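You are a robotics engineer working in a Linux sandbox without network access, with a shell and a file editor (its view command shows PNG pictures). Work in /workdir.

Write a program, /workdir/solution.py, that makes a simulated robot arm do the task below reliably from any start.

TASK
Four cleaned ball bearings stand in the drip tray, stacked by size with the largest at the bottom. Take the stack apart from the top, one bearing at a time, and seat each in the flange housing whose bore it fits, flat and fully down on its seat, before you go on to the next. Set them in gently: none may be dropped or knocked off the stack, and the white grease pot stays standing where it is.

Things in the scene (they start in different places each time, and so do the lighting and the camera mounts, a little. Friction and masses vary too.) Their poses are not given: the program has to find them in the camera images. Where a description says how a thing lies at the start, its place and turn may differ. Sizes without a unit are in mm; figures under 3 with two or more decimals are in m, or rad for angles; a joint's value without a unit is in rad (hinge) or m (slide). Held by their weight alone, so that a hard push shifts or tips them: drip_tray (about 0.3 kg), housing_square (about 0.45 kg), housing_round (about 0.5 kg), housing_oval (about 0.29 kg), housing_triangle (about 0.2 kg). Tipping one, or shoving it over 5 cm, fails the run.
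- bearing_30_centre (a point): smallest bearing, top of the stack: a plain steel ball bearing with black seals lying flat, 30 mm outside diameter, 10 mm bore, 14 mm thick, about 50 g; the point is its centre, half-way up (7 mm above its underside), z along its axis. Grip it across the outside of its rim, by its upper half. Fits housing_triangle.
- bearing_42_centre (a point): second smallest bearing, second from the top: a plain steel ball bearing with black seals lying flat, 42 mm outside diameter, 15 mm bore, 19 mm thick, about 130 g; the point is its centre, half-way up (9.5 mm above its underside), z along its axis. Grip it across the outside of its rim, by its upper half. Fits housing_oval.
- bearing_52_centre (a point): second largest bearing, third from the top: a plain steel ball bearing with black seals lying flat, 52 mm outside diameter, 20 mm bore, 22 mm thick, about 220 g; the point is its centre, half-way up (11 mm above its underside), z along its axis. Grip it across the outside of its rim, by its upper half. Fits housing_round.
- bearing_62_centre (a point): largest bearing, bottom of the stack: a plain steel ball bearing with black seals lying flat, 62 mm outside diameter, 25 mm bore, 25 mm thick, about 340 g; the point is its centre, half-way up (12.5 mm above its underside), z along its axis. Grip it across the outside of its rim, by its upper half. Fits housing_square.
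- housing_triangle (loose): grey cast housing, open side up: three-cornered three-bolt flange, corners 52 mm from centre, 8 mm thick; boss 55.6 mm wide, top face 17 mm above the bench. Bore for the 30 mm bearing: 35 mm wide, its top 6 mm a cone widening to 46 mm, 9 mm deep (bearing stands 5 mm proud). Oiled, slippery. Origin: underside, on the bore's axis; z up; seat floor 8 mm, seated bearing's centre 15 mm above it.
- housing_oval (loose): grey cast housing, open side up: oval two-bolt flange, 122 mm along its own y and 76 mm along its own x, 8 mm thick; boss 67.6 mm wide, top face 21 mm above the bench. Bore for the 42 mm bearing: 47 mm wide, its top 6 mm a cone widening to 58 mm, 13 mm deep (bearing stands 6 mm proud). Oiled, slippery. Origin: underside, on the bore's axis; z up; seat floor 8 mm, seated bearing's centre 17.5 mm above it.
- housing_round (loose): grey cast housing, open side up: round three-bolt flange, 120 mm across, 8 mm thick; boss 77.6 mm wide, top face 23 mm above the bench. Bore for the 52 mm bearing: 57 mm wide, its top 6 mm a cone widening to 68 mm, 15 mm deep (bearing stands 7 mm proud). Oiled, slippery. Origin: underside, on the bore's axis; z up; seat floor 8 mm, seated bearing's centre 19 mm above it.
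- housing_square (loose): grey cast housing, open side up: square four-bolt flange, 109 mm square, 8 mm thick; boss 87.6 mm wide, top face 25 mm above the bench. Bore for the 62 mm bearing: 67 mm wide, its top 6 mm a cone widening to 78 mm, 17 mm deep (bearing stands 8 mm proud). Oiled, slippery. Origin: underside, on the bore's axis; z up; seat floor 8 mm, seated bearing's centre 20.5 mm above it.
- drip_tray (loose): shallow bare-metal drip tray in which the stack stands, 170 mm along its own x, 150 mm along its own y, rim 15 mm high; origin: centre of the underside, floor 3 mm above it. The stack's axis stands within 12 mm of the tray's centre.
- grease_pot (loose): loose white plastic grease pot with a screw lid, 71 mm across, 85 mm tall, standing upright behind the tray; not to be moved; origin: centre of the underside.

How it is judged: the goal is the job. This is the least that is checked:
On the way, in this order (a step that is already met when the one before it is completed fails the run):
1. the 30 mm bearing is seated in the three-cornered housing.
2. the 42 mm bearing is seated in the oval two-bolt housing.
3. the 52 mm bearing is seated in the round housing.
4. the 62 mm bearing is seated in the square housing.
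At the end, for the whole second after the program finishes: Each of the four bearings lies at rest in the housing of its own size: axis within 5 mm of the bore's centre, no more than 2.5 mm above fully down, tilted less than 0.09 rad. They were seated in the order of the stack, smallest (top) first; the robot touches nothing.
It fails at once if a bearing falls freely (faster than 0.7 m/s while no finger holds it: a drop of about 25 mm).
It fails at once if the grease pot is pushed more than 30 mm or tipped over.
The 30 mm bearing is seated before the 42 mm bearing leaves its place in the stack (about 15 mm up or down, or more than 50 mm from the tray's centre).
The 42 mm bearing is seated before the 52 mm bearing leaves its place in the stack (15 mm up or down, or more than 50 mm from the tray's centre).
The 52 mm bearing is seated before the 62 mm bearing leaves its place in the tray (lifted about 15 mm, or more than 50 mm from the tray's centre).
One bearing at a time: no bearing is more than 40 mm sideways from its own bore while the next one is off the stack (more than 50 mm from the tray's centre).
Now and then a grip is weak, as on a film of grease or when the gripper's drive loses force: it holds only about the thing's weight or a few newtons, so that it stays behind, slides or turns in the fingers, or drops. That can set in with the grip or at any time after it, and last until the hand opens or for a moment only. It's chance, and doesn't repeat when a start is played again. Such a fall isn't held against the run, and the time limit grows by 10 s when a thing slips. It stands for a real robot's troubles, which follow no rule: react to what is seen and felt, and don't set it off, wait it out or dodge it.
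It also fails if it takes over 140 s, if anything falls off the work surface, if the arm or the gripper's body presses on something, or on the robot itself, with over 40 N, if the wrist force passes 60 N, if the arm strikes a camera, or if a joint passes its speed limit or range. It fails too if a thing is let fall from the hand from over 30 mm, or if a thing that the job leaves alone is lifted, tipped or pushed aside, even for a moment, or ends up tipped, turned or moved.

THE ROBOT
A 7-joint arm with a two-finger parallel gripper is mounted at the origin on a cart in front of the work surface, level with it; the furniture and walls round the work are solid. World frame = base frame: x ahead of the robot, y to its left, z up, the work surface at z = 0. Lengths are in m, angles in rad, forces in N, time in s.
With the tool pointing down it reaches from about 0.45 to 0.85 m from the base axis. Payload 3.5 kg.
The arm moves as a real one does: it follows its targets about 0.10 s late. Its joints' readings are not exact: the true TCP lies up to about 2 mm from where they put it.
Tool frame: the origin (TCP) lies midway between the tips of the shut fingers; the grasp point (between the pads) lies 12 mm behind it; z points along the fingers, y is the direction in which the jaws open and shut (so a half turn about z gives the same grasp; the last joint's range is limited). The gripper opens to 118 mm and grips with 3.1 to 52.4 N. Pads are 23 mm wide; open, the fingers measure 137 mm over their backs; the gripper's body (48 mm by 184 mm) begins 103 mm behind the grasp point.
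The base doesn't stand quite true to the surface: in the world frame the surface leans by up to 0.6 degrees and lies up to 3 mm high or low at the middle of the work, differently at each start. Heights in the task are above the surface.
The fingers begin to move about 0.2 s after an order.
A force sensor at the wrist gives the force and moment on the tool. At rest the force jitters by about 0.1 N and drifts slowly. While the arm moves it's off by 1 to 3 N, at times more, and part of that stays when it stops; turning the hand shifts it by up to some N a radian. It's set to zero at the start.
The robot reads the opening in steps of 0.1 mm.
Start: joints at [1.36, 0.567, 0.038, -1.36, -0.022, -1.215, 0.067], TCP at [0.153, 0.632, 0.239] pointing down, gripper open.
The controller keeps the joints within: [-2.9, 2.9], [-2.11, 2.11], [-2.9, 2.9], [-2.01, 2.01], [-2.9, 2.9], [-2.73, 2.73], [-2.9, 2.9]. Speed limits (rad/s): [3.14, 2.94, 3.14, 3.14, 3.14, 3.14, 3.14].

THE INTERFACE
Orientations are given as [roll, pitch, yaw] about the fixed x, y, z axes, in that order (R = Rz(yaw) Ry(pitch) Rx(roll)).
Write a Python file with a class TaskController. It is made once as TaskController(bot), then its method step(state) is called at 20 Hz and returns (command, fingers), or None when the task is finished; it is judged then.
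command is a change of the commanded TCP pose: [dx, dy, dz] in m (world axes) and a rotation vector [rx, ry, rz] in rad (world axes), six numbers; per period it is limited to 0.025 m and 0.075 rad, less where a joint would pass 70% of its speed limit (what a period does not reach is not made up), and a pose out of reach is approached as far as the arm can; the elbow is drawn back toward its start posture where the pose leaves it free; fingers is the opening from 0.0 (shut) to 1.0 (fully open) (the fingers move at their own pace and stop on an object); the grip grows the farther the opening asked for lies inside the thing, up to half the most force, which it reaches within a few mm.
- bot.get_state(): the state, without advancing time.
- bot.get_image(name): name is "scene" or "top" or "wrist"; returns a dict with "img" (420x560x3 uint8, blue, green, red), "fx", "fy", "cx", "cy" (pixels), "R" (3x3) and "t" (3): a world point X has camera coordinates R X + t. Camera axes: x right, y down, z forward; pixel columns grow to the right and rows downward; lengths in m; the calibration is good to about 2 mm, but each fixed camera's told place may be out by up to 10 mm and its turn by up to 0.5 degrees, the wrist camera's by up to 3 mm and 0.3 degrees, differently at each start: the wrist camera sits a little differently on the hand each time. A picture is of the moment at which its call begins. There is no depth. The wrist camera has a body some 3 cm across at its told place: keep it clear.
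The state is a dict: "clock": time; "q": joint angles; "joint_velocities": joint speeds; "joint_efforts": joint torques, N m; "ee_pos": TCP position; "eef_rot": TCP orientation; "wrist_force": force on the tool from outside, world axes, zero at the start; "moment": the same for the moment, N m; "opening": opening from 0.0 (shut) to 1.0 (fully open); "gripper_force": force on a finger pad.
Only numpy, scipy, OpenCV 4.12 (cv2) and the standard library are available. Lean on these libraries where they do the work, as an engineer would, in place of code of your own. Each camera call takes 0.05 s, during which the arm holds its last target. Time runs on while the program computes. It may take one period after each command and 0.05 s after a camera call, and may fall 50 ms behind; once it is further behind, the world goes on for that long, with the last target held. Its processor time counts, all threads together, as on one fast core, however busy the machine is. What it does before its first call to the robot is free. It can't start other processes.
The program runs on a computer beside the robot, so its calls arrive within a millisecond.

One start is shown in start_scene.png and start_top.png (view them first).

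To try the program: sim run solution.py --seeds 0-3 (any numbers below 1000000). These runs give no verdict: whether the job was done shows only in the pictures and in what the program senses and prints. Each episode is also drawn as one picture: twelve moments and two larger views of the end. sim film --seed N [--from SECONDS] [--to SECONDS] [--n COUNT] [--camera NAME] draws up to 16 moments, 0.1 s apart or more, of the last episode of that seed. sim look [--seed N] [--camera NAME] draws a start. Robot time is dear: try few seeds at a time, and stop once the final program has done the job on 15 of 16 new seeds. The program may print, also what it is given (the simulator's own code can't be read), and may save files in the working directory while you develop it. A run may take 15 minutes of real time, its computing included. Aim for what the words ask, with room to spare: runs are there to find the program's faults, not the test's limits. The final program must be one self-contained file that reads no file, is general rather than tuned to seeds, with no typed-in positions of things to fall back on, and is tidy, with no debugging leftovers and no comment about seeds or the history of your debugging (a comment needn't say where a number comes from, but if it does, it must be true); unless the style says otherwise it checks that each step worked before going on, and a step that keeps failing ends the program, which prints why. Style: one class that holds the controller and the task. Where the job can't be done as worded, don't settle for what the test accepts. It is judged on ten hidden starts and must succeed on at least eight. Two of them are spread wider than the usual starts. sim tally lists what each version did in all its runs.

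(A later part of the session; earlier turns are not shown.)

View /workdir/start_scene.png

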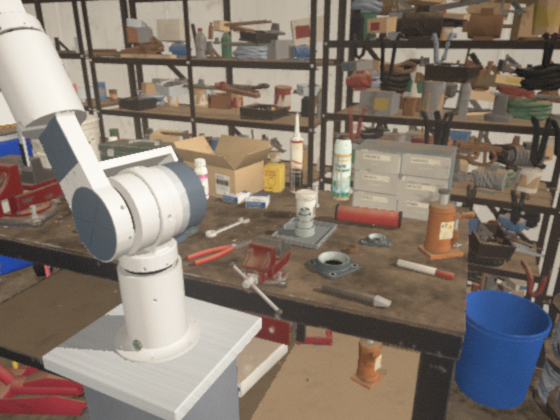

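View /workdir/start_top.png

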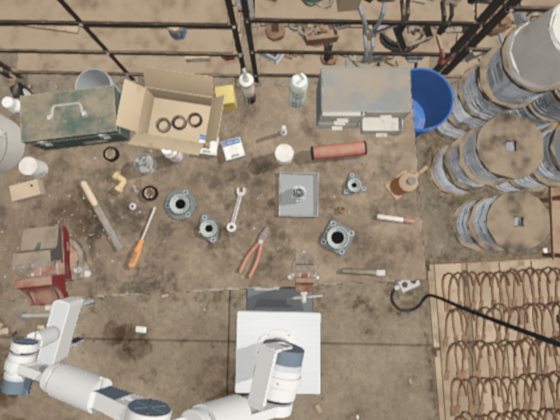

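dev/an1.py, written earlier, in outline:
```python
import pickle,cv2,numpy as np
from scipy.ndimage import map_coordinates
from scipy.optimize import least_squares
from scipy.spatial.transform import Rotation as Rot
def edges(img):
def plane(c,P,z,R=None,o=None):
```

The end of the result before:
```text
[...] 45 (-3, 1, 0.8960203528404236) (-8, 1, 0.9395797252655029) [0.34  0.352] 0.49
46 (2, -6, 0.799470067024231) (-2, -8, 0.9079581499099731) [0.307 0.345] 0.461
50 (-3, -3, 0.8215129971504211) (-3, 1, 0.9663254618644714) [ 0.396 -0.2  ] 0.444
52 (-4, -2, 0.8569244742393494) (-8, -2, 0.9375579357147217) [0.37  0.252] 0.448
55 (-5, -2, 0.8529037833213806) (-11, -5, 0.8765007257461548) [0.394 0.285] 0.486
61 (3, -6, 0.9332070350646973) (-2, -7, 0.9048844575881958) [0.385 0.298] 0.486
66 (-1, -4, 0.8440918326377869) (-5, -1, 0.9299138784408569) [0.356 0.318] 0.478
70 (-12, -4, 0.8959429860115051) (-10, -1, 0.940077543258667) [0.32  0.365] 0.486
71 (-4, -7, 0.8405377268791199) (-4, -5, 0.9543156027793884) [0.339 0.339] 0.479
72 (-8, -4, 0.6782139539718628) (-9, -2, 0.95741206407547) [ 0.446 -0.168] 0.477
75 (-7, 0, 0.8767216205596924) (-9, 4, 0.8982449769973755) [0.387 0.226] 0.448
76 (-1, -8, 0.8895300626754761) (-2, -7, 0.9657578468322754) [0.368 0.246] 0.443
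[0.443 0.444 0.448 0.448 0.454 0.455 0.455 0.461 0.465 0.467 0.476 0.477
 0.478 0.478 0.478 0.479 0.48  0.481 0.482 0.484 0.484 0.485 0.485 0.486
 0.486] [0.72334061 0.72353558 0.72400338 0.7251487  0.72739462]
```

```bash
cd /workdir; cat > dev/core.py <<'E'
import numpy as np, pickle, cv2
from collections import deque
from scipy.ndimage import map_coordinates
from scipy.optimize import least_squares
from scipy.spatial.transform import Rotation as Rot
np.set_printoptions(suppress=True,linewidth=200)
UP=np.array([0,0,1.])
def down(yaw): return Rot.from_euler('xyz',[np.pi,0,yaw])
def rad(p): return down(np.arctan2(p[1],p[0]))
class TaskController:
    def __init__(s,bot):
        s.bot=bot; s.st=bot.get_state(); s.p=s.st['ee_pos'].copy(); s.R=Rot.from_euler('xyz',s.st['eef_rot']); s.gap=.118
        s.hist=deque([s.p.copy()]*3,3); s.gain=np.full(3,.2); s.tag=''
        s.log=[]; s.ims=[]; s.g=s.run()
    def step(s,st):
        s.st=st; s.log.append((dict(st),s.p.copy(),s.gap,s.tag)); p0=s.p.copy();R0=s.R
        try: next(s.g)
        except StopIteration:
            pickle.dump((s.log,s.ims),open('/workdir/data/p2.pkl','wb')); return None
        c=np.r_[s.p-p0+s.gain*np.clip(s.hist[0]-st['ee_pos'],-.003,.003),(s.R*R0.inv()).as_rotvec()]; s.hist.append(s.p.copy())
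        return c,s.gap/.118
    def go(s,p,R=None,v=0.35):
        R=s.R if R is None else R
        p=np.array(p,float); p0=s.p.copy(); R0=s.R; rv=(R*s.R.inv()).as_rotvec(); d=np.linalg.norm(p-p0)
        T=max(1.875*d/v,1.875*np.linalg.norm(rv)/1.3,np.sqrt(5.8*d/1.0),.3); n=int(np.ceil(T/.05))
        for i in range(1,n+1):
            t=i/n;a=t**3*(10-15*t+6*t*t); s.p=p0+a*(p-p0); s.R=Rot.from_rotvec(a*rv)*R0
            yield
    def wait(s,T):
        for i in range(int(T/.05)): yield
    def snap(s,tag,cam='wrist'):
        yield from s.wait(.3)
        st=s.bot.get_state(); s.ims.append((tag,st,s.bot.get_image(cam)))
        print(tag,st['clock'],((st['ee_pos']-s.p)*1e3).round(1),((Rot.from_euler('xyz',st['eef_rot'])*s.R.inv()).as_rotvec()).round(4),st['wrist_force'].round(2),st['q'].round(2),round(st['opening']*118,2),st['gripper_force'])
    def touch(s,tag,v=.006,dist=.014,thr=3):
        yield from s.wait(.3); f0=s.st['wrist_force'][2]; s.tag=tag; s.gain[2]=0
        for i in range(int(dist/v/.05)):
            s.p=s.p-UP*v*.05; yield
            if s.st['wrist_force'][2]-f0>thr: break
        s.p=s.p+UP*v*.1
        yield from s.wait(.4); s.tag=''
        print(tag,s.st['ee_pos'].round(4),s.st['wrist_force'][2]-f0)
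    def run(s):
        S=np.array([.6135,.0344]); H=np.array([[.3531,.366],[.533,.2621],[.5636,-.1549],[.4477,-.3198]])
        Q=np.array([.385,.225]); s.tag='in'
        yield from s.go([*Q,.14],rad(Q)); yield from s.snap('in14')
        yield from s.go([*Q,.05],v=.2); yield from s.snap('in05')
        yield from s.go([*Q,.02],v=.05); yield from s.snap('in02')
        yield from s.wait(.5); yield from s.snap('in02')
        yield from s.go([*Q,.14]); s.tag=''
        top=.083
        for k,(D,T,pr) in enumerate([(.03,.014,.005),(.042,.019,.006),(.052,.022,.007),(.062,.025,.008)]):
            s.gap=D+.03
            yield from s.go([*S,.125],rad(S)); yield from s.snap(f'look{k}')
            s.gap=D*.5
            yield from s.go([*S,top+.007],v=.1)
            yield from s.touch(f'touch{k}'); z=s.st['ee_pos'][2]
            yield from s.go([*S,z+.005]); s.gain[2]=.2; s.gap=D+.012
            yield from s.wait(.4); s.tag=f'grip{k}'
            yield from s.go([*S,z-pr+.001],v=.05); yield from s.snap(f'pre{k}')
            s.gain[:]=0
            for g in np.linspace(D+.012,D-.008,10): s.gap=g; yield
            yield from s.wait(.2); yield from s.snap(f'grip{k}')
            yield from s.go(s.p+UP*.01,v=.05); s.gain[:]=.2; yield from s.snap(f'lift{k}'); s.tag=''
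            zc=max(s.p[2],.05+T)
            yield from s.go([*S,zc])
            yield from s.go([*H[k],zc],rad(H[k]),v=.3)
            zs=.008+T-pr+.001
            yield from s.go([*H[k],zs+.025],v=.15); yield from s.snap(f'above{k}')
            yield from s.go([*H[k],zs+.006],v=.05)
            yield from s.touch(f'seat{k}',thr=5)
            s.gap=D+.012; yield from s.wait(.5);yield from s.snap(f'open{k}')
            yield from s.go([*H[k],.07]); s.gain[2]=.2; yield from s.snap(f'done{k}')
            yield from s.go([*H[k],.125])
            top-=T
E
sim run dev/core.py --seeds 0; python3 -c "
import pickle,cv2,numpy as np
log,ims=pickle.load(open('data/p2.pkl','rb'))
c=[i[2]['img'][130:350,200:440] for i in ims][4:]
cv2.imwrite('m.png',np.vstack([np.hstack(c[i:i+7]) for i in range(0,28,7)]))
"
```

View /workdir/m.png

```text
seed 0: ran (68.6 s)
  peaks (forces smoothed over 0.04 s; joint_speed as a share of its limit): {'wrist_N': 32.0, 'joint_speed': 0.24}
  printed:
    in14 2.85 [-1.  -0.4 -1.1] [ 0.0002 -0.0007 -0.0007] [ 1.12 -1.6  -0.22] [ 0.86  0.43 -0.33 -1.97  0.19 -0.77 -0.12] 118.05 0.0
    in05 4.0 [-1.6  0.6  0.4] [-0.0002 -0.0011 -0.002 ] [ 1.21 -0.79 -0.07] [ 0.93  0.64 -0.47 -2.    0.49 -0.61 -0.39] 118.05 0.0
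    in02 5.45 [-0.   0.2  0.1] [ 0.     -0.0024 -0.003 ] [ 1.34 -1.07  0.19] [ 0.93  0.71 -0.48 -2.    0.59 -0.56 -0.49] 118.05 0.0
    in02 6.25 [ 0.2 -0.3 -0.4] [ 0.0007 -0.0014  0.0013] [ 1.29 -1.18  0.06] [ 0.92  0.71 -0.47 -2.    0.59 -0.56 -0.49] 118.05 0.0
    look0 9.0 [-0.9  2.  -2.7] [-0.0011  0.0039  0.0008] [ 1.74 -2.47  0.38] [ 0.37  0.75 -0.45 -1.49  0.36 -0.99 -0.23] 59.94 0.0
    touch0 [0.6136 0.0344 0.0859] 4.326213188503131
    pre0 12.6 [ 0.1 -0.1 -1.4] [ 0.0002 -0.0013 -0.0001] [ 2.16 -1.74  0.11] [ 0.19  0.7  -0.13 -1.6   0.11 -0.85 -0.04] 42.0 0.0
    grip0 13.6 [ 0.1 -0.1 -2.2] [-0.0001 -0.0011 -0.0001] [ 1.64 -1.98 -0.46] [ 0.17  0.7  -0.1  -1.61  0.08 -0.84 -0.02] 29.42 6.108280074549839
    lift0 14.3 [-0.7 -0.1 -1.4] [-0.0003  0.0011 -0.0002] [ 1.95 -1.73 -0.39] [ 0.16  0.68 -0.08 -1.61  0.07 -0.86 -0.  ] 27.71 26.195660141615917
    above0 18.2 [-1.5 -1.9  0.3] [-0.0002 -0.0001  0.0001] [ 1.09 -0.58 -0.56] [ 0.88  0.59 -0.01 -1.96  0.01 -0.59  0.05] 27.71 26.196144004851476
    seat0 [0.3534 0.3653 0.023 ] 19.321535199510425
    open0 20.55 [ 0.7  0.6 -0.8] [ 0.0008 -0.001  -0.0005] [ 1.18 -0.66 -0.13] [ 0.9   0.64 -0.05 -1.95  0.06 -0.55  0.01] 42.0 0.0
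    done0 21.4 [ 1.2  0.8 -0.3] [ 0.0023 -0.0009 -0.0022] [ 1.14 -0.12  0.08] [ 0.91  0.56 -0.07 -1.92  0.06 -0.66  0.01] 42.0 0.0
    look1 24.6 [ 0.2  1.5 -2.2] [-0.0005  0.0022  0.0001] [ 1.88 -1.84  0.22] [ 0.21  0.66 -0.16 -1.56  0.12 -0.94 -0.05] 72.03 0.0
    touch1 [0.6137 0.0344 0.0721] 2.013649835700104
    pre1 28.45 [-0.  -0.1 -1.9] [-0.0001 -0.0005 -0.0001] [ 1.79 -1.97  0.01] [ 0.14  0.7  -0.05 -1.63  0.04 -0.81  0.02] 53.96 0.0
    grip1 29.45 [ 0.1 -0.2 -2.6] [-0.0004  0.0007 -0.0001] [ 1.38 -2.09  2.68] [ 0.13  0.7  -0.04 -1.63  0.03 -0.81  0.03] 40.53 26.21246537438992
    lift1 30.15 [ 0.5  0.1 -0.5] [-0.0001 -0.0004 -0.0001] [ 1.66 -2.07 -0.88] [ 0.13  0.69 -0.03 -1.63  0.03 -0.83  0.03] 40.53 26.19314968766048
    above1 32.75 [-1.8 -1.4 -1.4] [-0.0008  0.0008  0.0003] [ 1.82 -1.11 -0.82] [ 0.49  0.69  0.03 -1.73 -0.03 -0.73  0.08] 40.53 26.193411495164582
    seat1 [0.5342 0.2628 0.0254] 3.26370006695201
    open1 35.45 [-0.8 -0.  -0.3] [-0.0011 -0.0013 -0.001 ] [ 2.95 -2.89 10.55] [ 0.52  0.72 -0.01 -1.72  0.01 -0.69  0.05] 53.96 5.263836191422797
    done1 36.3 [1.8 1.1 0.7] [ 0.0017 -0.0034  0.001 ] [ 1.67 -0.93 -0.06] [ 0.52  0.66 -0.01 -1.69  0.01 -0.78  0.05] 53.96 0.0
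    look2 38.5 [-0.2  1.7 -1.3] [ 0.0015 -0.001  -0.0032] [ 1.82 -1.95  0.14] [ 0.17  0.64 -0.09 -1.58  0.07 -0.93  0.  ] 82.04 0.0
    touch2 [0.6138 0.0344 0.0529] 14.791439853948887
    pre2 42.65 [ 2.3  0.2 -1.2] [ 0.0001 -0.0028 -0.    ] [ 2.53 -2.45  0.36] [ 0.13  0.73 -0.03 -1.64  0.03 -0.77  0.03] 63.97 0.0
    grip2 43.65 [-0.5 -0.  -1.1] [-0.     -0.0009 -0.    ] [ 1.79 -1.79 -2.58] [ 0.12  0.72 -0.02 -1.65  0.02 -0.77  0.03] 50.79 26.19382947064878
    lift2 44.35 [0.1 0.  0.2] [-0.     -0.0011 -0.0001] [ 1.33 -1.96 -3.06] [ 0.12  0.71 -0.02 -1.64  0.02 -0.79  0.04] 50.79 26.19380127558543
    above2 46.6 [-1.3  1.  -2.6] [ 0.0004  0.0008 -0.0002] [ 2.2  -3.16 -2.28] [-0.16  0.7  -0.08 -1.72  0.08 -0.73 -0.01] 50.79 26.193826099988655
    seat2 [ 0.5665 -0.1556  0.0248] 11.276334755754526
    open2 49.65 [-0.2 -1.1 -0.4] [-0.0048 -0.0104 -0.0031] [ 4.81 -3.18 13.03] [-0.18  0.72 -0.05 -1.75  0.05 -0.67  0.01] 63.97 6.5357944654793165
    done2 50.5 [0.1 2.  1.9] [-0.0021 -0.0055  0.0019] [ 1.83 -2.51  0.23] [-0.17  0.65 -0.05 -1.72  0.05 -0.77  0.02] 63.97 0.0
    look3 52.5 [ 0.6  0.1 -1. ] [ 0.0003 -0.0012  0.0038] [ 2.02 -2.39  0.05] [ 0.08  0.61  0.05 -1.61 -0.03 -0.92  0.08] 92.05 0.0
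    touch3 [0.6127 0.0343 0.031 ] 14.637546259235735
    pre3 57.0 [-1.7 -0.3 -1.5] [-0.     -0.0016 -0.0001] [ 1.58 -2.08  0.29] [ 0.11  0.75 -0.   -1.67  0.   -0.72  0.05] 73.98 0.0
    grip3 58.0 [-1.  -0.1 -1.8] [ 0.0002 -0.0021 -0.0002] [ 2.62 -1.64 -2.8 ] [ 0.11  0.75 -0.01 -1.67  0.01 -0.72  0.05] 60.92 26.179277074315905
    lift3 58.7 [-0.3 -0.  -0.3] [-0.0001 -0.0006 -0.0001] [ 1.64 -1.7  -2.93] [ 0.11  0.74 -0.01 -1.66  0.01 -0.74  0.05] 60.92 26.179299931100104
    above3 62.35 [-1.   1.4 -2. ] [ 0.0006  0.0006 -0.001 ] [ 1.34 -3.52 -2.94] [-0.46  0.67 -0.15 -1.8   0.15 -0.69 -0.07] 60.92 26.178989641175576
    seat3 [ 0.4484 -0.3208  0.0255] 29.344766197990452
    open3 65.8 [-1.8 -0.7  0.4] [-0.0083 -0.0065 -0.0055] [-3.19 -6.49 31.57] [-0.48  0.69 -0.12 -1.83  0.13 -0.62 -0.05] 73.98 16.200498798434637
    done3 66.65 [ 1.4  3.8 -0.6] [ 0.0006 -0.0001  0.0035] [ 1.44 -3.42  0.03] [-0.47  0.63 -0.12 -1.8   0.11 -0.72 -0.04] 73.98 0.0
seed 0 drawn, picture: /workdir/pics/film_3_0.png
1 run
```

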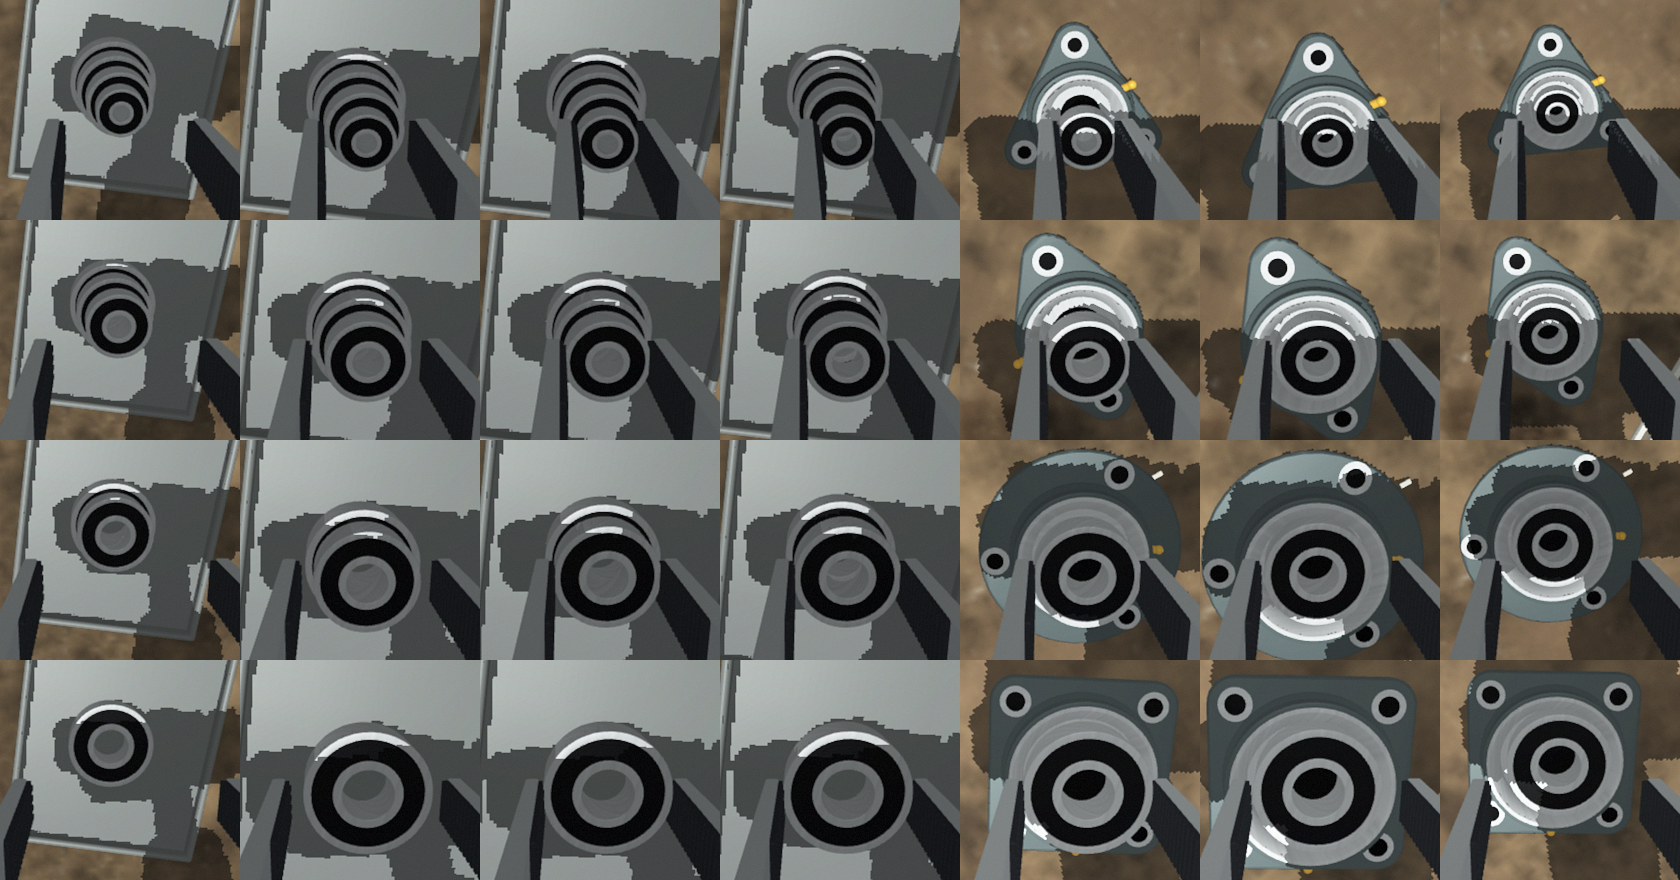

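```bash
cd /workdir; python3 -c "
import pickle,numpy as np
np.set_printoptions(suppress=True,linewidth=200)
log,ims=pickle.load(open('data/p2.pkl','rb'))
for st,p,g,tag in log:
  t=st['clock']
  if 9.8<t<14.4 or 18.8<t<20.6 or 39.6<t<41.8 or 63<t<66: print(round(t,2),tag,(p[2]*1000).round(1),(st['ee_pos'][2]*1000).round(2),((st['ee_pos']-p)[:2]*1000).round(1),st['wrist_force'].round(1),round(g*1e3,1),round(st['opening']*118,1),round(st['gripper_force'],1))
"
```

```text
9.85  90.0 87.34 [-1.4 -0.6] [ 2.  -2.   0.5] 15.0 15.0 0.0
9.9  90.0 86.65 [-1.4 -0.6] [ 1.5 -1.8 -0.1] 15.0 15.0 0.0
9.95  90.0 86.14 [-1.3 -0.6] [ 1.8 -2.  -0.2] 15.0 15.0 0.0
10.0  90.0 86.4 [-1.1 -0.5] [ 1.8 -1.8 -0.4] 15.0 15.0 0.0
10.05 touch0 89.7 87.32 [-0.5 -0.3] [ 1.8 -1.5 -0.2] 15.0 15.0 0.0
10.1 touch0 89.4 88.31 [-0.1 -0.1] [ 2.3 -2.   0.2] 15.0 15.0 0.0
10.15 touch0 89.1 88.91 [-0.   0.1] [ 2.1 -1.6 -0. ] 15.0 15.0 0.0
10.2 touch0 88.8 89.08 [0.2 0.2] [ 1.9 -1.8 -0. ] 15.0 15.0 0.0
10.25 touch0 88.5 89.01 [0.3 0.2] [ 1.6 -2.   0.2] 15.0 15.0 0.0
10.3 touch0 88.2 88.82 [0.3 0.2] [ 2.  -2.2  0.2] 15.0 15.0 0.0
10.35 touch0 87.9 88.6 [0.3 0.2] [ 2.  -2.3 -0.1] 15.0 15.0 0.0
10.4 touch0 87.6 88.36 [0.2 0.1] [ 1.8 -1.9  0.1] 15.0 15.0 0.0
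10.45 touch0 87.3 88.13 [0.2 0.1] [ 1.8 -1.8 -0.2] 15.0 15.0 0.0
10.5 touch0 87.0 87.89 [0.2 0. ] [ 2.  -2.   0.2] 15.0 15.0 0.0
10.55 touch0 86.7 87.65 [0.1 0. ] [ 2.  -2.   0.1] 15.0 15.0 0.0
10.6 touch0 86.4 87.38 [0.1 0. ] [ 2.1 -2.1  0.2] 15.0 15.0 0.0
10.65 touch0 86.1 87.1 [ 0.1 -0. ] [ 2.1 -2.1  0.3] 15.0 15.0 0.0
10.7 touch0 85.8 86.82 [0.1 0. ] [ 2.3 -2.1  0.3] 15.0 15.0 0.0
10.75 touch0 85.5 86.52 [0.1 0. ] [ 1.7 -2.2  0.2] 15.0 15.0 0.0
10.8 touch0 85.2 86.23 [0. 0.] [ 1.6 -2.3  0.1] 15.0 15.0 0.0
10.85 touch0 84.9 85.96 [0. 0.] [ 1.5 -1.9  2. ] 15.0 15.0 1.1
10.9 touch0 84.6 85.87 [0.1 0.1] [ 1.1 -1.5  5.3] 15.0 15.0 2.6
10.95 touch0 85.2 85.84 [0.1 0. ] [ 0.6 -1.4  6.4] 15.0 15.0 3.2
11.0 touch0 85.2 85.91 [0.1 0. ] [ 1.2 -1.6  3.5] 15.0 15.0 1.8
11.05 touch0 85.2 85.95 [0.1 0. ] [ 1.5 -1.7  2.4] 15.0 15.0 1.2
11.1 touch0 85.2 85.93 [0.1 0. ] [ 1.5 -1.9  2.9] 15.0 15.0 1.4
11.15 touch0 85.2 85.92 [0.1 0. ] [ 1.4 -1.7  3.1] 15.0 15.0 1.6
11.2 touch0 85.2 85.91 [0.1 0. ] [ 1.4 -1.6  3.5] 15.0 15.0 1.8
11.25 touch0 85.2 85.9 [0.1 0. ] [ 1.4 -1.7  3.7] 15.0 15.0 1.9
11.3 touch0 85.2 85.9 [0.1 0. ] [ 1.4 -1.6  4. ] 15.0 15.0 1.9
11.35  85.4 85.9 [0.1 0. ] [ 1.4 -1.6  3.9] 15.0 15.0 2.0
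11.4  86.4 85.94 [ 0. -0.] [ 1.8 -1.9  2.6] 15.0 15.0 1.3
11.45  88.0 86.16 [-0. -0.] [ 1.7 -2.1 -0.6] 15.0 15.0 0.0
11.5  89.7 86.92 [ 0.3 -0.1] [ 1.7 -2.1 -1.3] 15.0 15.0 0.0
11.55  90.7 88.28 [ 0.9 -0.1] [ 1.8 -2.  -0.2] 15.0 15.0 0.0
11.6  90.9 89.82 [ 1.6 -0.2] [ 2.  -2.   0.2] 15.0 15.0 0.0
11.65  90.9 91.07 [ 1.5 -0.1] [ 1.9 -2.1  0.7] 42.0 15.0 0.0
11.7  90.9 91.77 [ 1.4 -0. ] [ 1.9 -2.3  0.3] 42.0 15.0 0.0
11.75  90.9 91.76 [0.7 0.1] [ 2.1 -2.6  0.2] 42.0 15.0 0.0
11.8  90.9 91.47 [-0.1  0.1] [ 1.9 -2.   0.1] 42.0 15.0 0.0
11.85  90.9 91.17 [-0.8  0.1] [ 1.7 -2.3  0.2] 42.0 20.0 0.0
11.9  90.9 90.93 [-1.2  0.1] [ 2.1 -2.2 -0.2] 42.0 29.3 0.0
11.95  90.9 90.79 [-1.3  0.1] [ 2.2 -2.1 -0.3] 42.0 37.5 0.0
12.0  90.9 90.74 [-1.2  0. ] [ 2.1 -2.1 -0.2] 42.0 40.4 0.0
12.05 grip0 90.7 90.72 [-1.  0.] [ 1.9 -2.  -0.3] 42.0 41.4 0.0
12.1 grip0 89.6 90.66 [-0.8 -0. ] [ 2.  -2.1 -0.2] 42.0 41.8 0.0
12.15 grip0 87.6 90.43 [-0.6  0. ] [ 2.5 -2.1 -0. ] 42.0 41.9 0.0
12.2 grip0 85.2 89.87 [-1.1  0. ] [ 2.1 -2.4  0.4] 42.0 42.0 0.0
12.25 grip0 83.2 89.06 [-1.3  0.1] [ 1.7 -1.5 -0.1] 42.0 42.0 0.0
12.3 grip0 82.1 88.11 [-0.4  0.2] [ 1.7 -1.8 -0. ] 42.0 42.0 0.0
12.35 grip0 81.9 86.6 [0.2 0.2] [ 2.3 -1.6 -0.1] 42.0 42.0 0.0
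12.4 grip0 81.9 84.81 [0.4 0.1] [ 1.3 -1.7 -0.5] 42.0 42.0 0.0
12.45 grip0 81.9 83.17 [0.4 0.1] [ 1.2 -1.9  0.3] 42.0 42.0 0.0
12.5 grip0 81.9 81.87 [ 0.3 -0. ] [ 2.  -1.5 -0.2] 42.0 42.0 0.0
12.55 grip0 81.9 80.97 [ 0.2 -0.1] [ 1.9 -1.7  0.2] 42.0 42.0 0.0
12.6 grip0 81.9 80.46 [ 0.1 -0.1] [ 2.2 -1.7  0.1] 42.0 42.0 0.0
12.7 grip0 81.9 79.94 [ 0.  -0.1] [ 1.9 -2.  -0. ] 42.0 42.0 0.0
12.75 grip0 81.9 79.79 [ 0.  -0.2] [ 1.7 -2.1  0.2] 39.8 42.0 0.0
12.8 grip0 81.9 79.55 [-0.  -0.2] [ 1.9 -1.8  0.1] 37.6 42.0 0.0
12.85 grip0 81.9 79.26 [-0.1 -0.2] [ 1.8 -2.   0.1] 35.3 42.0 0.0
12.9 grip0 81.9 78.96 [-0.2 -0.2] [ 1.9 -1.9  0. ] 33.1 42.0 0.0
12.95 grip0 81.9 78.66 [-0.3 -0.2] [ 1.9 -2.2  0.2] 30.9 40.5 0.0
13.0 grip0 81.9 78.38 [-0.3 -0.2] [ 2.1 -2.3  0. ] 28.7 38.6 0.0
13.05 grip0 81.9 78.11 [-0.4 -0.2] [ 2.  -2.2  0.1] 26.4 36.5 0.0
13.1 grip0 81.9 77.84 [-0.5 -0.2] [ 2.1 -1.8 -0.1] 24.2 34.3 0.0
13.15 grip0 81.9 77.58 [-0.6 -0.3] [ 2.2 -2.2 -0. ] 22.0 32.1 0.0
13.2 grip0 81.9 77.58 [-0.6 -0.3] [ 1.9 -2.2 -0. ] 22.0 29.9 0.3
13.25 grip0 81.9 77.89 [-0.5 -0.2] [ 1.9 -2.  -0.5] 22.0 28.8 26.2
13.3 grip0 81.9 78.34 [-0.4 -0.2] [ 2.1 -2.2 -0.8] 22.0 28.8 26.2
13.35 grip0 81.9 78.79 [-0.2 -0.2] [ 2.  -2.1 -0.3] 22.0 28.8 26.2
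13.4 grip0 81.9 79.15 [-0.  -0.2] [ 1.8 -2.  -0.4] 22.0 28.8 26.2
13.45 grip0 81.9 79.4 [ 0.  -0.2] [ 1.6 -1.7 -0.1] 22.0 28.8 26.2
13.5 grip0 81.9 79.56 [ 0.1 -0.1] [ 1.7 -1.9 -0.5] 22.0 28.8 26.2
13.55 grip0 81.9 79.66 [ 0.1 -0.1] [ 1.7 -1.8 -0.5] 22.0 28.8 26.2
13.6 grip0 81.9 79.71 [ 0.1 -0.1] [ 1.6 -2.  -0.5] 22.0 29.4 6.1
13.7 grip0 82.1 79.83 [ 0.2 -0.1] [ 1.8 -2.  -0.3] 22.0 29.5 2.9
13.75 grip0 82.9 79.91 [ 0.2 -0.1] [ 1.6 -1.9 -0.3] 22.0 29.5 2.9
13.8 grip0 84.7 80.25 [ 0.4 -0.2] [ 1.5 -2.5 -0.1] 22.0 29.5 2.9
13.85 grip0 86.9 81.1 [ 0.8 -0.2] [ 1.4 -2.  -0.3] 22.0 29.4 2.9
13.9 grip0 89.1 82.57 [ 1.4 -0.1] [ 1.9 -2.3 -0.5] 22.0 28.2 24.3
13.95 grip0 90.9 84.48 [ 0.7 -0.2] [ 1.  -2.1 -0.2] 22.0 27.7 26.2
14.0 grip0 91.7 86.45 [-0.3 -0.3] [ 1.5 -1.6  0.4] 22.0 27.7 26.2
14.05 grip0 91.9 88.04 [-0.8 -0.4] [ 1.5 -1.6 -0.2] 22.0 27.7 26.2
14.1 grip0 91.9 88.96 [-1.1 -0.4] [ 1.7 -1.8  0.3] 22.0 27.7 26.2
14.15 grip0 91.9 89.32 [-1.4 -0.4] [ 1.8 -1.5 -0.4] 22.0 27.7 26.2
14.2 grip0 91.9 89.44 [-1.8 -0.4] [ 1.7 -1.9 -0.7] 22.0 27.7 26.2
14.25 grip0 91.9 89.84 [-1.6 -0.2] [ 1.8 -2.1 -0.6] 22.0 27.7 26.2
14.3 grip0 91.9 90.52 [-0.7 -0.1] [ 2.  -1.7 -0.4] 22.0 27.7 26.2
18.85  25.1 28.54 [1.8 2.2] [ 0.9  0.  -0.8] 22.0 27.7 26.2
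18.9  24.4 27.16 [2.1 2.6] [ 1.3 -0.4 -0.7] 22.0 27.7 26.2
18.95  24.1 26.15 [2.2 2.6] [ 1.5  0.1 -0.8] 22.0 27.7 26.2
19.0  24.0 25.28 [1.5 1.8] [ 0.9 -1.1 -0.7] 22.0 27.7 26.2
19.05  24.0 24.7 [0.6 0.7] [ 1.  -0.8 -0.5] 22.0 27.7 26.2
19.1  24.0 24.35 [-0.1 -0.2] [ 1.  -0.7 -0.5] 22.0 27.7 26.2
19.15  24.0 24.15 [-0.6 -0.8] [ 0.9 -0.8 -0.4] 22.0 27.7 26.2
19.2  24.0 24.07 [-0.8 -1.1] [ 0.9 -0.5 -0.4] 22.0 27.7 26.2
19.25  24.0 24.1 [-0.9 -1.1] [ 0.9 -0.2 -0.4] 22.0 27.7 26.2
19.3 seat0 23.7 24.01 [-1.  -1.1] [ 0.7 -0.3 -0.4] 22.0 27.7 26.2
19.35 seat0 23.4 23.66 [-1.2 -1.3] [ 1.  -0.6 -0.9] 22.0 27.7 26.2
19.4 seat0 23.1 23.2 [-1.3 -1.5] [0.3 0.1 8. ] 22.0 27.7 26.2
19.45 seat0 23.7 23.02 [-1.3 -1.6] [ 0.4  2.5 19.7] 22.0 27.8 26.3
19.5 seat0 23.7 23.03 [-1.3 -1.6] [ 1.4  2.5 17.4] 22.0 27.8 26.3
19.55 seat0 23.7 23.06 [-1.3 -1.7] [ 1.3  1.7 14.8] 22.0 27.8 26.3
19.6 seat0 23.7 23.08 [-1.3 -1.7] [-0.3 -0.1 15.3] 22.0 27.8 26.3
19.65 seat0 23.7 23.02 [-1.1 -1.6] [-1.5 -1.4 19.1] 22.0 27.8 26.3
19.7 seat0 23.7 23.03 [-0.6 -1.3] [-1.2 -2.  18.4] 22.0 27.8 26.3
19.75 seat0 23.7 23.03 [-0.1 -1. ] [-1.3 -2.3 18.8] 22.0 27.8 26.3
19.8 seat0 23.7 23.03 [ 0.3 -0.7] [-1.1 -2.2 18.9] 22.0 27.8 26.3
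19.85  23.7 23.03 [ 0.6 -0.4] [-1.  -2.7 18.8] 42.0 27.8 26.3
19.9  23.7 23.03 [ 0.7 -0.2] [-0.9 -2.8 18.8] 42.0 27.8 26.3
19.95  23.7 23.03 [ 0.8 -0.1] [-0.4 -3.  18.7] 42.0 27.8 26.3
20.0  23.7 23.04 [ 0.8 -0.1] [ 0.4 -2.8 17.9] 42.0 27.8 26.3
20.05  23.7 22.72 [0.3 0.1] [ 1.2 -0.5  0.1] 42.0 32.8 0.0
20.1  23.7 22.28 [-0.3  0.3] [ 1.5 -0.5  0.2] 42.0 38.8 0.0
20.15  23.7 21.96 [-0.8  0.4] [ 1.6 -0.9  1.7] 42.0 40.9 0.8
20.2  23.7 22.02 [-0.9  0.5] [ 1.  -0.6  0.2] 42.0 41.6 0.0
20.25  23.7 22.24 [-0.5  0.7] [ 1.  -0.5 -0.1] 42.0 41.9 0.0
20.3  23.7 22.47 [-0.1  0.9] [ 1.2 -0.4  0.1] 42.0 42.0 0.0
20.35  23.7 22.65 [0.3 1. ] [ 1.  -0.5 -0. ] 42.0 42.0 0.0
20.4  23.7 22.78 [0.5 1.1] [ 1.  -0.5  0. ] 42.0 42.0 0.0
20.45  23.7 22.86 [0.7 0.9] [ 1.1 -0.4  0. ] 42.0 42.0 0.0
20.5  23.7 22.89 [0.8 0.7] [ 1.2 -0.7 -0.1] 42.0 42.0 0.0
20.55  23.7 22.94 [0.7 0.6] [ 1.2 -0.7 -0.1] 42.0 42.0 0.0
39.65  58.9 63.03 [-0.3 -0.1] [ 2.3 -1.6 -0.1] 26.0 26.0 0.0
39.7  57.9 61.09 [-0.2 -0.1] [ 2.6 -1.9 -0. ] 26.0 26.0 0.0
39.75  57.3 59.65 [-0.1 -0. ] [ 1.9 -2.4 -0.2] 26.0 26.0 0.0
39.8  57.0 58.69 [-0. -0.] [ 1.4 -2.1 -0.4] 26.0 26.0 0.0
39.85  57.0 58.13 [ 0. -0.] [ 2.  -2.1  0. ] 26.0 26.0 0.0
39.9  57.0 57.87 [ 0.1 -0. ] [ 2.2 -1.9  0. ] 26.0 26.0 0.0
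39.95  57.0 57.75 [0.2 0. ] [ 2.  -1.8  0.1] 26.0 26.0 0.0
40.0  57.0 57.62 [0.2 0. ] [ 2.  -1.7  0. ] 26.0 26.0 0.0
40.05  57.0 57.48 [0.2 0. ] [ 1.7 -1.6  0.1] 26.0 26.0 0.0
40.1  57.0 57.33 [0.1 0. ] [ 1.7 -2.   0. ] 26.0 26.0 0.0
40.15 touch2 56.7 57.19 [0.1 0. ] [ 1.7 -1.9 -0.1] 26.0 26.0 0.0
40.2 touch2 56.4 57.04 [0.1 0. ] [ 2.  -1.8  0.1] 26.0 26.0 0.0
40.25 touch2 56.1 56.89 [0.1 0. ] [ 1.8 -2.   0.1] 26.0 26.0 0.0
40.3 touch2 55.8 56.7 [0.1 0. ] [ 1.8 -1.7  0.2] 26.0 26.0 0.0
40.35 touch2 55.5 56.27 [0. 0.] [ 2.1 -2.   0. ] 26.0 26.0 0.0
40.4 touch2 55.2 55.78 [-0.1 -0. ] [ 1.8 -1.9  0.2] 26.0 26.0 0.0
40.45 touch2 54.9 55.35 [-0.1 -0. ] [ 1.9 -1.9 -0.1] 26.0 26.0 0.0
40.5 touch2 54.6 54.99 [-0.2 -0. ] [ 2.1 -2.   0.1] 26.0 26.0 0.0
40.55 touch2 54.3 54.69 [-0.2 -0. ] [ 2.1 -1.9  0.2] 26.0 26.0 0.0
40.6 touch2 54.0 54.41 [-0.1 -0. ] [ 1.9 -1.7  0.1] 26.0 26.0 0.0
40.65 touch2 53.7 54.13 [-0.1 -0. ] [ 2.  -2.1  0.3] 26.0 26.0 0.0
40.7 touch2 53.4 53.85 [-0. -0.] [ 2.  -2.2  0.3] 26.0 26.0 0.0
40.75 touch2 53.1 53.55 [-0. -0.] [ 1.9 -2.1  0.2] 26.0 26.0 0.0
40.8 touch2 52.8 53.26 [ 0. -0.] [ 1.8 -2.   0.1] 26.0 26.0 0.0
40.85 touch2 52.5 53.06 [0. 0.] [ 0.9 -1.5  5.2] 26.0 26.0 2.6
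40.9 touch2 53.1 53.03 [0. 0.] [ 0.1 -1.4  7.6] 26.0 26.0 3.7
40.95 touch2 53.1 53.02 [0.1 0. ] [-0.4 -1.4  8.6] 26.0 26.0 4.3
41.0 touch2 53.1 53.01 [0.1 0. ] [-0.5 -1.3  9.5] 26.0 26.0 4.7
41.05 touch2 53.1 53.0 [0.2 0. ] [-0.5 -1.5 10.5] 26.0 26.0 5.2
41.1 touch2 53.1 52.98 [0.2 0. ] [-1.4 -1.3 12. ] 26.0 26.0 6.0
41.15 touch2 53.1 52.97 [0.2 0. ] [-1.5 -1.1 13.2] 26.0 26.0 6.5
41.2 touch2 53.1 52.96 [ 0.3 -0. ] [-1.1 -1.  13.7] 26.0 26.0 6.9
41.25 touch2 53.1 52.94 [ 0.3 -0. ] [-1.9 -1.2 14.8] 26.0 26.0 7.5
41.3  53.3 52.94 [ 0.4 -0. ] [-1.5 -1.  15.6] 26.0 26.0 7.9
41.35  54.1 52.93 [ 0.4 -0. ] [-1.7 -1.2 16.4] 26.0 26.0 8.3
41.4  55.5 52.92 [ 0.4 -0. ] [-1.7 -1.1 17.5] 26.0 26.0 8.7
41.45  56.9 52.91 [ 0.5 -0. ] [-2.4 -1.1 18.2] 26.0 26.0 9.1
41.5  57.8 53.09 [ 0.6 -0. ] [ 0.4 -1.7  3.8] 26.0 26.0 2.0
41.55  57.9 53.22 [ 0.4 -0. ] [ 1.6 -1.9  0.1] 26.0 26.0 0.0
41.6  57.9 53.45 [0.2 0. ] [ 1.9 -1.9 -0.2] 64.0 26.0 0.0
41.65  57.9 54.16 [-0.2  0.1] [ 1.6 -2.2 -0.5] 64.0 26.0 0.0
41.7  57.9 55.29 [-0.5  0. ] [ 2.1 -2.2 -0.2] 64.0 26.0 0.0
41.75  57.9 56.58 [-0.7 -0. ] [ 2.1 -1.6  0.1] 64.0 26.0 0.0
63.05  32.4 35.81 [ 2.9 -2.1] [ 1.3 -3.7 -2.4] 54.0 60.9 26.2
63.1  32.1 33.54 [ 2.1 -1.7] [ 1.5 -3.1 -3. ] 54.0 60.9 26.2
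63.15  32.0 31.96 [ 0.8 -0.9] [ 1.2 -3.2 -3.1] 54.0 60.9 26.2
63.2  32.0 31.17 [-0.2 -0.2] [ 1.2 -3.4 -3. ] 54.0 60.9 26.2
63.25  32.0 30.73 [-0.8  0.2] [ 1.4 -3.4 -3.4] 54.0 60.9 26.2
63.3  32.0 30.51 [-1.1  0.6] [ 1.9 -3.3 -3.4] 54.0 60.9 26.2
63.35  32.0 30.44 [-1.1  0.7] [ 1.6 -3.4 -3.2] 54.0 60.9 26.2
63.4  32.0 30.41 [-1.   0.9] [ 1.7 -3.5 -3.1] 54.0 60.9 26.2
63.45 seat3 31.7 30.37 [-0.9  1. ] [ 1.5 -3.2 -2.6] 54.0 60.9 26.2
63.5 seat3 31.4 30.32 [-0.8  1.1] [ 1.5 -3.4 -2.9] 54.0 60.9 26.2
63.55 seat3 31.1 30.27 [-0.8  1.1] [ 1.5 -3.4 -3.2] 54.0 60.9 26.2
63.6 seat3 30.8 30.25 [-1.   0.8] [ 1.7 -3.7 -2.8] 54.0 60.9 26.2
63.65 seat3 30.5 30.22 [-1.1  0.6] [ 1.7 -3.7 -3.1] 54.0 60.9 26.2
63.7 seat3 30.2 30.17 [-1.1  0.5] [ 1.8 -3.6 -2.9] 54.0 60.9 26.2
63.75 seat3 29.9 30.13 [-1.1  0.4] [ 1.7 -3.5 -3.2] 54.0 60.9 26.2
63.8 seat3 29.6 30.09 [-1.1  0.4] [ 1.8 -3.5 -3.1] 54.0 60.9 26.2
63.85 seat3 29.3 29.87 [-1.1  0.5] [ 1.6 -3.4 -3.2] 54.0 60.9 26.2
63.9 seat3 29.0 29.36 [-1.2  0.6] [ 1.3 -3.1 -3.5] 54.0 60.9 26.2
63.95 seat3 28.7 28.94 [-0.8  0.5] [ 1.4 -3.2 -2.9] 54.0 60.9 26.2
64.0 seat3 28.4 28.61 [-0.2  0.2] [ 1.2 -3.6 -2.7] 54.0 60.9 26.2
64.05 seat3 28.1 28.28 [ 0.3 -0.1] [ 1.7 -3.5 -2.6] 54.0 60.9 26.2
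64.1 seat3 27.8 27.94 [ 0.5 -0.2] [ 1.6 -3.1 -3.2] 54.0 60.9 26.2
64.15 seat3 27.5 27.62 [ 0.6 -0.2] [ 1.5 -3.3 -2.7] 54.0 60.9 26.2
64.2 seat3 27.2 27.35 [ 0.6 -0.2] [ 0.9 -3.3 -2.9] 54.0 60.9 26.2
64.25 seat3 26.9 27.15 [ 1.  -0.6] [ 1.2 -3.5 -2.8] 54.0 60.9 26.2
64.3 seat3 26.6 26.99 [ 1.3 -0.8] [ 1.2 -3.5 -2.8] 54.0 60.9 26.2
64.35 seat3 26.3 26.84 [ 1.6 -1. ] [ 1.1 -3.4 -2.7] 54.0 60.9 26.2
64.4 seat3 26.0 26.73 [ 1.9 -1.2] [ 1.3 -3.3 -2.9] 54.0 60.9 26.2
64.45 seat3 25.7 26.67 [ 2.3 -1.5] [ 1.4 -3.7 -3. ] 54.0 60.9 26.2
64.5 seat3 25.4 26.64 [ 2.7 -1.7] [ 0.9 -3.1 -2.7] 54.0 60.9 26.2
64.55 seat3 25.1 26.58 [ 2.9 -1.8] [ 1.5 -3.3 -2.1] 54.0 60.9 26.2
64.6 seat3 24.8 26.18 [ 2.7 -1.7] [ 2.3 -3.6  0.8] 54.0 60.9 27.8
64.65 seat3 24.5 25.82 [ 2.4 -1.6] [ 4.1 -3.7 12.2] 54.0 60.9 33.0
64.7 seat3 25.1 25.63 [ 2.4 -1.7] [ 5.3 -3.  21.3] 54.0 60.9 37.4
64.75 seat3 25.1 25.53 [ 2.4 -1.7] [ 5.9 -2.4 26.8] 54.0 60.9 40.0
64.8 seat3 25.1 25.48 [ 2.3 -1.7] [ 6.6 -2.5 29.5] 54.0 60.9 41.5
64.85 seat3 25.1 25.51 [ 2.3 -1.7] [ 7.6 -3.3 27. ] 54.0 60.9 40.2
64.9 seat3 25.1 25.53 [ 2.  -1.6] [ 6.7 -4.8 26.5] 54.0 60.9 39.8
64.95 seat3 25.1 25.53 [ 1.6 -1.4] [ 6.3 -5.4 26.7] 54.0 60.9 40.1
65.0 seat3 25.1 25.54 [ 1.1 -1.2] [ 6.1 -6.1 26.2] 54.0 60.9 40.5
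65.05 seat3 25.1 25.53 [ 0.7 -1. ] [ 5.8 -6.1 26.3] 54.0 60.9 40.5
65.1  25.1 25.54 [ 0.3 -0.8] [ 5.8 -6.2 25.9] 74.0 60.9 40.5
65.15  25.1 25.53 [-0.  -0.6] [ 6.  -6.  25.7] 74.0 60.9 40.6
65.2  25.1 25.52 [-0.4 -0.5] [ 6.3 -5.8 26. ] 74.0 60.9 40.5
65.25  25.1 25.52 [-0.5 -0.5] [ 6.2 -5.7 25.8] 74.0 60.9 40.4
65.3  25.1 25.6 [-1.3 -1. ] [ -1.7 -10.6  33.6] 74.0 65.9 17.5
65.35  25.1 25.56 [-1.6 -0.8] [-0.8 -8.2 31. ] 74.0 71.2 16.0
65.4  25.1 25.55 [-1.7 -0.8] [-1.4 -8.3 31. ] 74.0 73.0 16.2
65.45  25.1 25.55 [-1.8 -0.8] [-1.8 -8.4 31.1] 74.0 73.6 16.3
65.5  25.1 25.55 [-1.8 -0.8] [-2.  -8.2 31.4] 74.0 73.9 16.3
65.55  25.1 25.54 [-1.8 -0.8] [-2.3 -7.9 31.6] 74.0 73.9 16.4
65.6  25.1 25.54 [-1.8 -0.7] [-2.8 -7.8 31.4] 74.0 73.9 16.3
65.65  25.1 25.53 [-1.8 -0.7] [-3.2 -7.7 31.1] 74.0 74.0 16.3
65.7  25.1 25.53 [-1.8 -0.7] [-3.6 -7.3 31.5] 74.0 74.0 16.4
65.75  25.1 25.53 [-1.8 -0.7] [-3.6 -7.  31.4] 74.0 74.0 16.3
65.8  25.1 25.52 [-1.8 -0.7] [-3.2 -6.5 31.6] 74.0 74.0 16.2
65.9  25.4 25.53 [-1.9 -0.8] [-2.9 -5.3 30.8] 74.0 74.0 15.9
65.95  27.1 25.53 [-1.9 -0.7] [-1.7 -6.5 29.9] 74.0 74.0 15.5
```

```bash
cd /workdir; cat > dev/p3.py <<'E'
import numpy as np, pickle
from collections import deque
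from scipy.spatial.transform import Rotation as Rot
np.set_printoptions(suppress=True,linewidth=200)
UP=np.array([0,0,1.])
def down(yaw): return Rot.from_euler('xyz',[np.pi,0,yaw])
def rad(p): return down(np.arctan2(p[1],p[0]))
class TaskController:
    def __init__(s,bot):
        s.bot=bot; s.st=bot.get_state(); s.p=s.st['ee_pos'].copy(); s.R=Rot.from_euler('xyz',s.st['eef_rot']); s.gap=.05
        s.hist=deque([s.p.copy()]*3,3); s.ab=(0,0); s.trim=np.zeros(3); s.tag=''
        s.log=[]; s.g=s.run()
    def step(s,st):
        s.st=st; s.err=s.hist[0]-st['ee_pos']; s.log.append((dict(st),s.p.copy(),s.err,s.trim,s.tag)); p0=s.p+s.trim;R0=s.R
        try: next(s.g)
        except StopIteration:
            pickle.dump(s.log,open('/workdir/data/p3.pkl','wb')); return None
        s.trim=s.ab[0]*s.trim+s.ab[1]*s.err
        c=np.r_[s.p+s.trim-p0,(s.R*R0.inv()).as_rotvec()]; s.hist.append(s.p.copy())
        return c,s.gap/.118
    def go(s,p,R=None,v=0.4):
        R=s.R if R is None else R
        p=np.array(p,float); p0=s.p.copy(); R0=s.R; rv=(R*s.R.inv()).as_rotvec(); d=np.linalg.norm(p-p0)
        T=max(1.875*d/v,1.875*np.linalg.norm(rv)/1.3,np.sqrt(5.8*d/1.0),.3); n=int(np.ceil(T/.05))
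        for i in range(1,n+1):
            t=i/n;a=t**3*(10-15*t+6*t*t); s.p=p0+a*(p-p0); s.R=Rot.from_rotvec(a*rv)*R0
            yield
    def run(s):
        H=np.array([[.3531,.366],[.66,.22],[.5636,-.1549],[.4477,-.3198]]); k=0
        for ab in [(0,0),(.7,.3),(.85,.3),(.5,.5)]:
            s.ab=ab; E=[]
            for P in H[[0,1,3]]:
                yield from s.go([*P,.11],rad(P))
                yield from s.go([*P,.055],v=.12)
                e=[]
                for i in range(40):
                    if i<24: s.p=s.p-UP*.0005
                    yield
                    e.append(s.err*1e3)
                e=np.array(e); l=np.hypot(e[:,0],e[:,1])
                print(ab,'lat',l[::4].round(1),'z',e[::4,2].round(1))
                yield from s.go([*P,.11])
E
sim run dev/p3.py --seeds 0
```

```text
seed 0: ran (72.75 s)
  peaks (forces smoothed over 0.04 s; joint_speed as a share of its limit): {'wrist_N': 1.38, 'joint_speed': 0.61}
  printed:
    (0, 0) lat [0.3 0.6 0.3 0.3 0.3 0.3 0.3 0.2 0.2 0.2] z [-0.5 -1.1 -0.7 -0.6 -0.6 -0.6 -0.6 -0.6 -0.6 -0.6]
    (0, 0) lat [0.2 0.2 0.3 0.4 0.6 0.3 0.3 0.2 0.3 0.5] z [-0.4 -0.2 -0.5 -1.  -1.5 -0.8 -0.6 -0.2  0.6  1.3]
    (0, 0) lat [0.1 0.8 1.1 0.6 0.4 0.3 0.3 0.3 0.4 0.5] z [-0.5 -1.1 -0.7 -0.6 -0.6 -0.6 -0.6 -0.5 -0.1  0.2]
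    (0.7, 0.3) lat [0.5 0.4 0.2 0.1 0.1 0.3 0.3 0.1 0.1 0.2] z [-0.7  0.4  0.2  0.1  0.1 -0.5 -0.7 -0.1 -0.3 -0.5]
    (0.7, 0.3) lat [0.3 0.8 0.5 0.1 0.2 0.1 0.1 0.2 0.2 0.1] z [-0.   2.1 -0.9 -0.1 -0.3 -0.4 -0.3 -0.4 -0.4 -0.3]
    (0.7, 0.3) lat [0.3 0.7 0.3 0.1 0.2 0.1 0.2 0.1 0.3 0.3] z [-0.7 -0.6 -0.1 -0.4 -0.3 -0.3 -0.3 -0.1  0.2  0.5]
    (0.85, 0.3) lat [0.6 0.3 0.5 0.4 0.2 0.2 0.4 0.  0.3 0.2] z [-0.5  0.5  0.4 -0.6 -0.4 -0.5 -0.7 -0.1  0.5  0.1]
    (0.85, 0.3) lat [0.3 0.6 0.6 0.1 0.1 0.1 0.1 0.1 0.1 0.1] z [ 0.5  1.5 -1.5 -0.  -0.2 -0.3 -0.1 -0.3 -0.3 -0.2]
    (0.85, 0.3) lat [0.6 0.6 0.2 0.1 0.2 0.  0.1 0.1 0.2 0.2] z [-1.1 -0.4  0.1 -0.3 -0.2 -0.2 -0.2 -0.   0.3  0.5]
    (0.5, 0.5) lat [1.1 0.8 0.6 0.5 0.6 0.2 0.4 0.1 0.4 0.1] z [-1.1  0.4 -0.3  0.2 -0.4 -0.2 -0.7 -0.   0.4 -0.2]
    (0.5, 0.5) lat [0.3 0.7 0.3 0.2 0.2 0.1 0.2 0.1 0.1 0.1] z [-0.5  1.8 -0.3  0.  -0.4 -0.3 -0.3 -0.4 -0.4 -0.4]
    (0.5, 0.5) lat [0.6 1.2 0.4 0.6 0.4 0.5 0.3 0.1 0.1 0.6] z [-0.3 -0.7 -0.2 -0.4 -0.2 -0.4 -0.3 -0.2  0.1  0.6]
seed 0 drawn, picture: /workdir/pics/film_4_0.png
1 run
```

```bash
cd /workdir; cat > dev/an3.py <<'E'
import sys; sys.path.insert(0,'dev')
from an1 import *
log,ims=pickle.load(open('data/p2.pkl','rb'))
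top=[.0860,.0721,.0531,.0310]
for t,st,c in ims:
    if t[:2]=='in': continue
    k=int(t[-1]); r=[]
    z=top[k] if t[:-1] in('look','pre','grip') else st['ee_pos'][2]+.006 if t[:-1] in('lift','above') else .008+[.014,.019,.022,.025][k]+.003
    for hole,P,lo,hi in edges(c['img']):
        if np.linalg.norm(P.mean(0)-[322,255])>35: continue
        ce,rr,e=circ(plane(c,P,z-.0003)); r.append((int(hole),round(rr*2000,2),round(e*1e3,2),(ce*1e3).round(1).tolist(),round(lo),round(hi)))
    print(t,round((-c['R'].T@c['t'])[2]-z,4),r)
E
python3 dev/an3.py | sed 's/np.float64//g'
```

```text
look0 0.2195 [(0, (25.56), (0.06), [612.1, 34.6], 8, 114), (1, (14.82), (0.05), [612.0, 34.6], 9, 114)]
pre0 0.1781 [(0, (25.54), (0.06), [612.0, 34.0], 7, 108), (1, (14.88), (0.06), [611.9, 33.9], 7, 106)]
grip0 0.1774 [(0, (25.8), (0.06), [611.9, 33.5], 7, 106), (1, (15.03), (0.06), [611.8, 33.5], 7, 105)]
lift0 0.1775 [(1, (14.68), (0.07), [612.2, 34.1], 7, 105)]
above0 0.1776 [(1, (14.63), (0.06), [351.2, 363.6], 12, 123)]
open0 0.1816 [(0, (25.8), (0.05), [352.5, 363.8], 12, 124), (1, (14.96), (0.05), [352.4, 363.6], 12, 121)]
done0 0.2285 [(0, (25.77), (0.06), [352.1, 364.1], 15, 149), (1, (14.96), (0.05), [352.0, 364.0], 15, 230)]
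look1 0.2341 [(0, (36.01), (0.06), [612.7, 34.1], 9, 113), (1, (21.47), (0.05), [612.6, 34.0], 9, 111)]
pre1 0.1767 [(0, (35.98), (0.06), [613.0, 33.5], 7, 107), (1, (21.5), (0.05), [612.9, 33.4], 7, 107)]
grip1 0.1759 [(0, (35.97), (0.06), [613.3, 33.7], 7, 105), (1, (21.5), (0.05), [613.2, 33.7], 7, 105)]
lift1 0.1776 [(0, (36.29), (0.06), [613.1, 33.7], 8, 106), (1, (21.68), (0.06), [613.0, 33.7], 7, 107)]
above1 0.1775 [(0, (36.27), (0.06), [530.6, 259.7], 12, 129), (1, (21.69), (0.05), [530.6, 259.6], 11, 126)]
open1 0.1789 [(0, (36.24), (0.05), [529.6, 265.2], 13, 128), (1, (21.66), (0.05), [529.5, 265.1], 11, 126)]
done1 0.2246 [(0, (36.21), (0.07), [529.1, 265.7], 15, 131), (1, (21.65), (0.05), [529.1, 265.6], 13, 127)]
look2 0.2543 [(0, (44.92), (0.07), [614.1, 35.1], 9, 110), (1, (27.66), (0.05), [614.0, 35.0], 9, 111)]
pre2 0.1764 [(0, (44.87), (0.07), [614.9, 34.2], 8, 106), (1, (27.66), (0.06), [614.8, 34.2], 8, 108)]
grip2 0.1764 [(0, (44.9), (0.07), [614.7, 34.1], 8, 104), (1, (27.65), (0.06), [614.6, 34.0], 8, 106)]
lift2 0.1777 [(0, (45.19), (0.07), [614.7, 34.0], 7, 105), (1, (27.84), (0.06), [614.6, 33.9], 8, 107)]
above2 0.1775 [(0, (45.26), (0.1), [563.2, -154.7], 12, 127), (1, (27.87), (0.06), [563.1, -154.8], 11, 128)]
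open2 0.1764 [(0, (44.69), (0.08), [567.9, -152.7], 11, 127), (1, (27.53), (0.06), [567.8, -152.8], 11, 129)]
done2 0.2228 [(0, (14.88), (0.76), [571.0, -152.0], 6, 111), (0, (44.79), (0.08), [567.5, -152.2], 11, 122), (1, (27.57), (0.05), [567.5, -152.3], 11, 124)]
look3 0.2767 []
pre3 0.1752 [(0, (53.81), (0.07), [615.6, 33.9], 10, 108), (1, (33.87), (0.06), [615.5, 33.8], 8, 109)]
grip3 0.175 [(0, (53.92), (0.08), [616.6, 34.2], 10, 108), (1, (33.91), (0.06), [616.5, 34.2], 8, 108)]
lift3 0.1776 [(0, (54.81), (0.09), [616.3, 33.8], 10, 109), (1, (34.47), (0.07), [616.2, 33.8], 8, 109)]
above3 0.1775 [(0, (54.77), (0.08), [448.8, -320.7], 14, 144), (1, (34.5), (0.06), [448.7, -320.7], 13, 147)]
open3 0.1738 [(0, (53.28), (0.08), [453.1, -320.1], 14, 145), (1, (33.54), (0.06), [453.0, -320.1], 14, 147)]
done3 0.217 [(0, (18.74), (0.88), [456.8, -320.1], 7, 127), (0, (52.03), (2.05), [452.9, -320.0], 16, 139), (1, (33.65), (0.06), [452.7, -318.9], 15, 143)]
```

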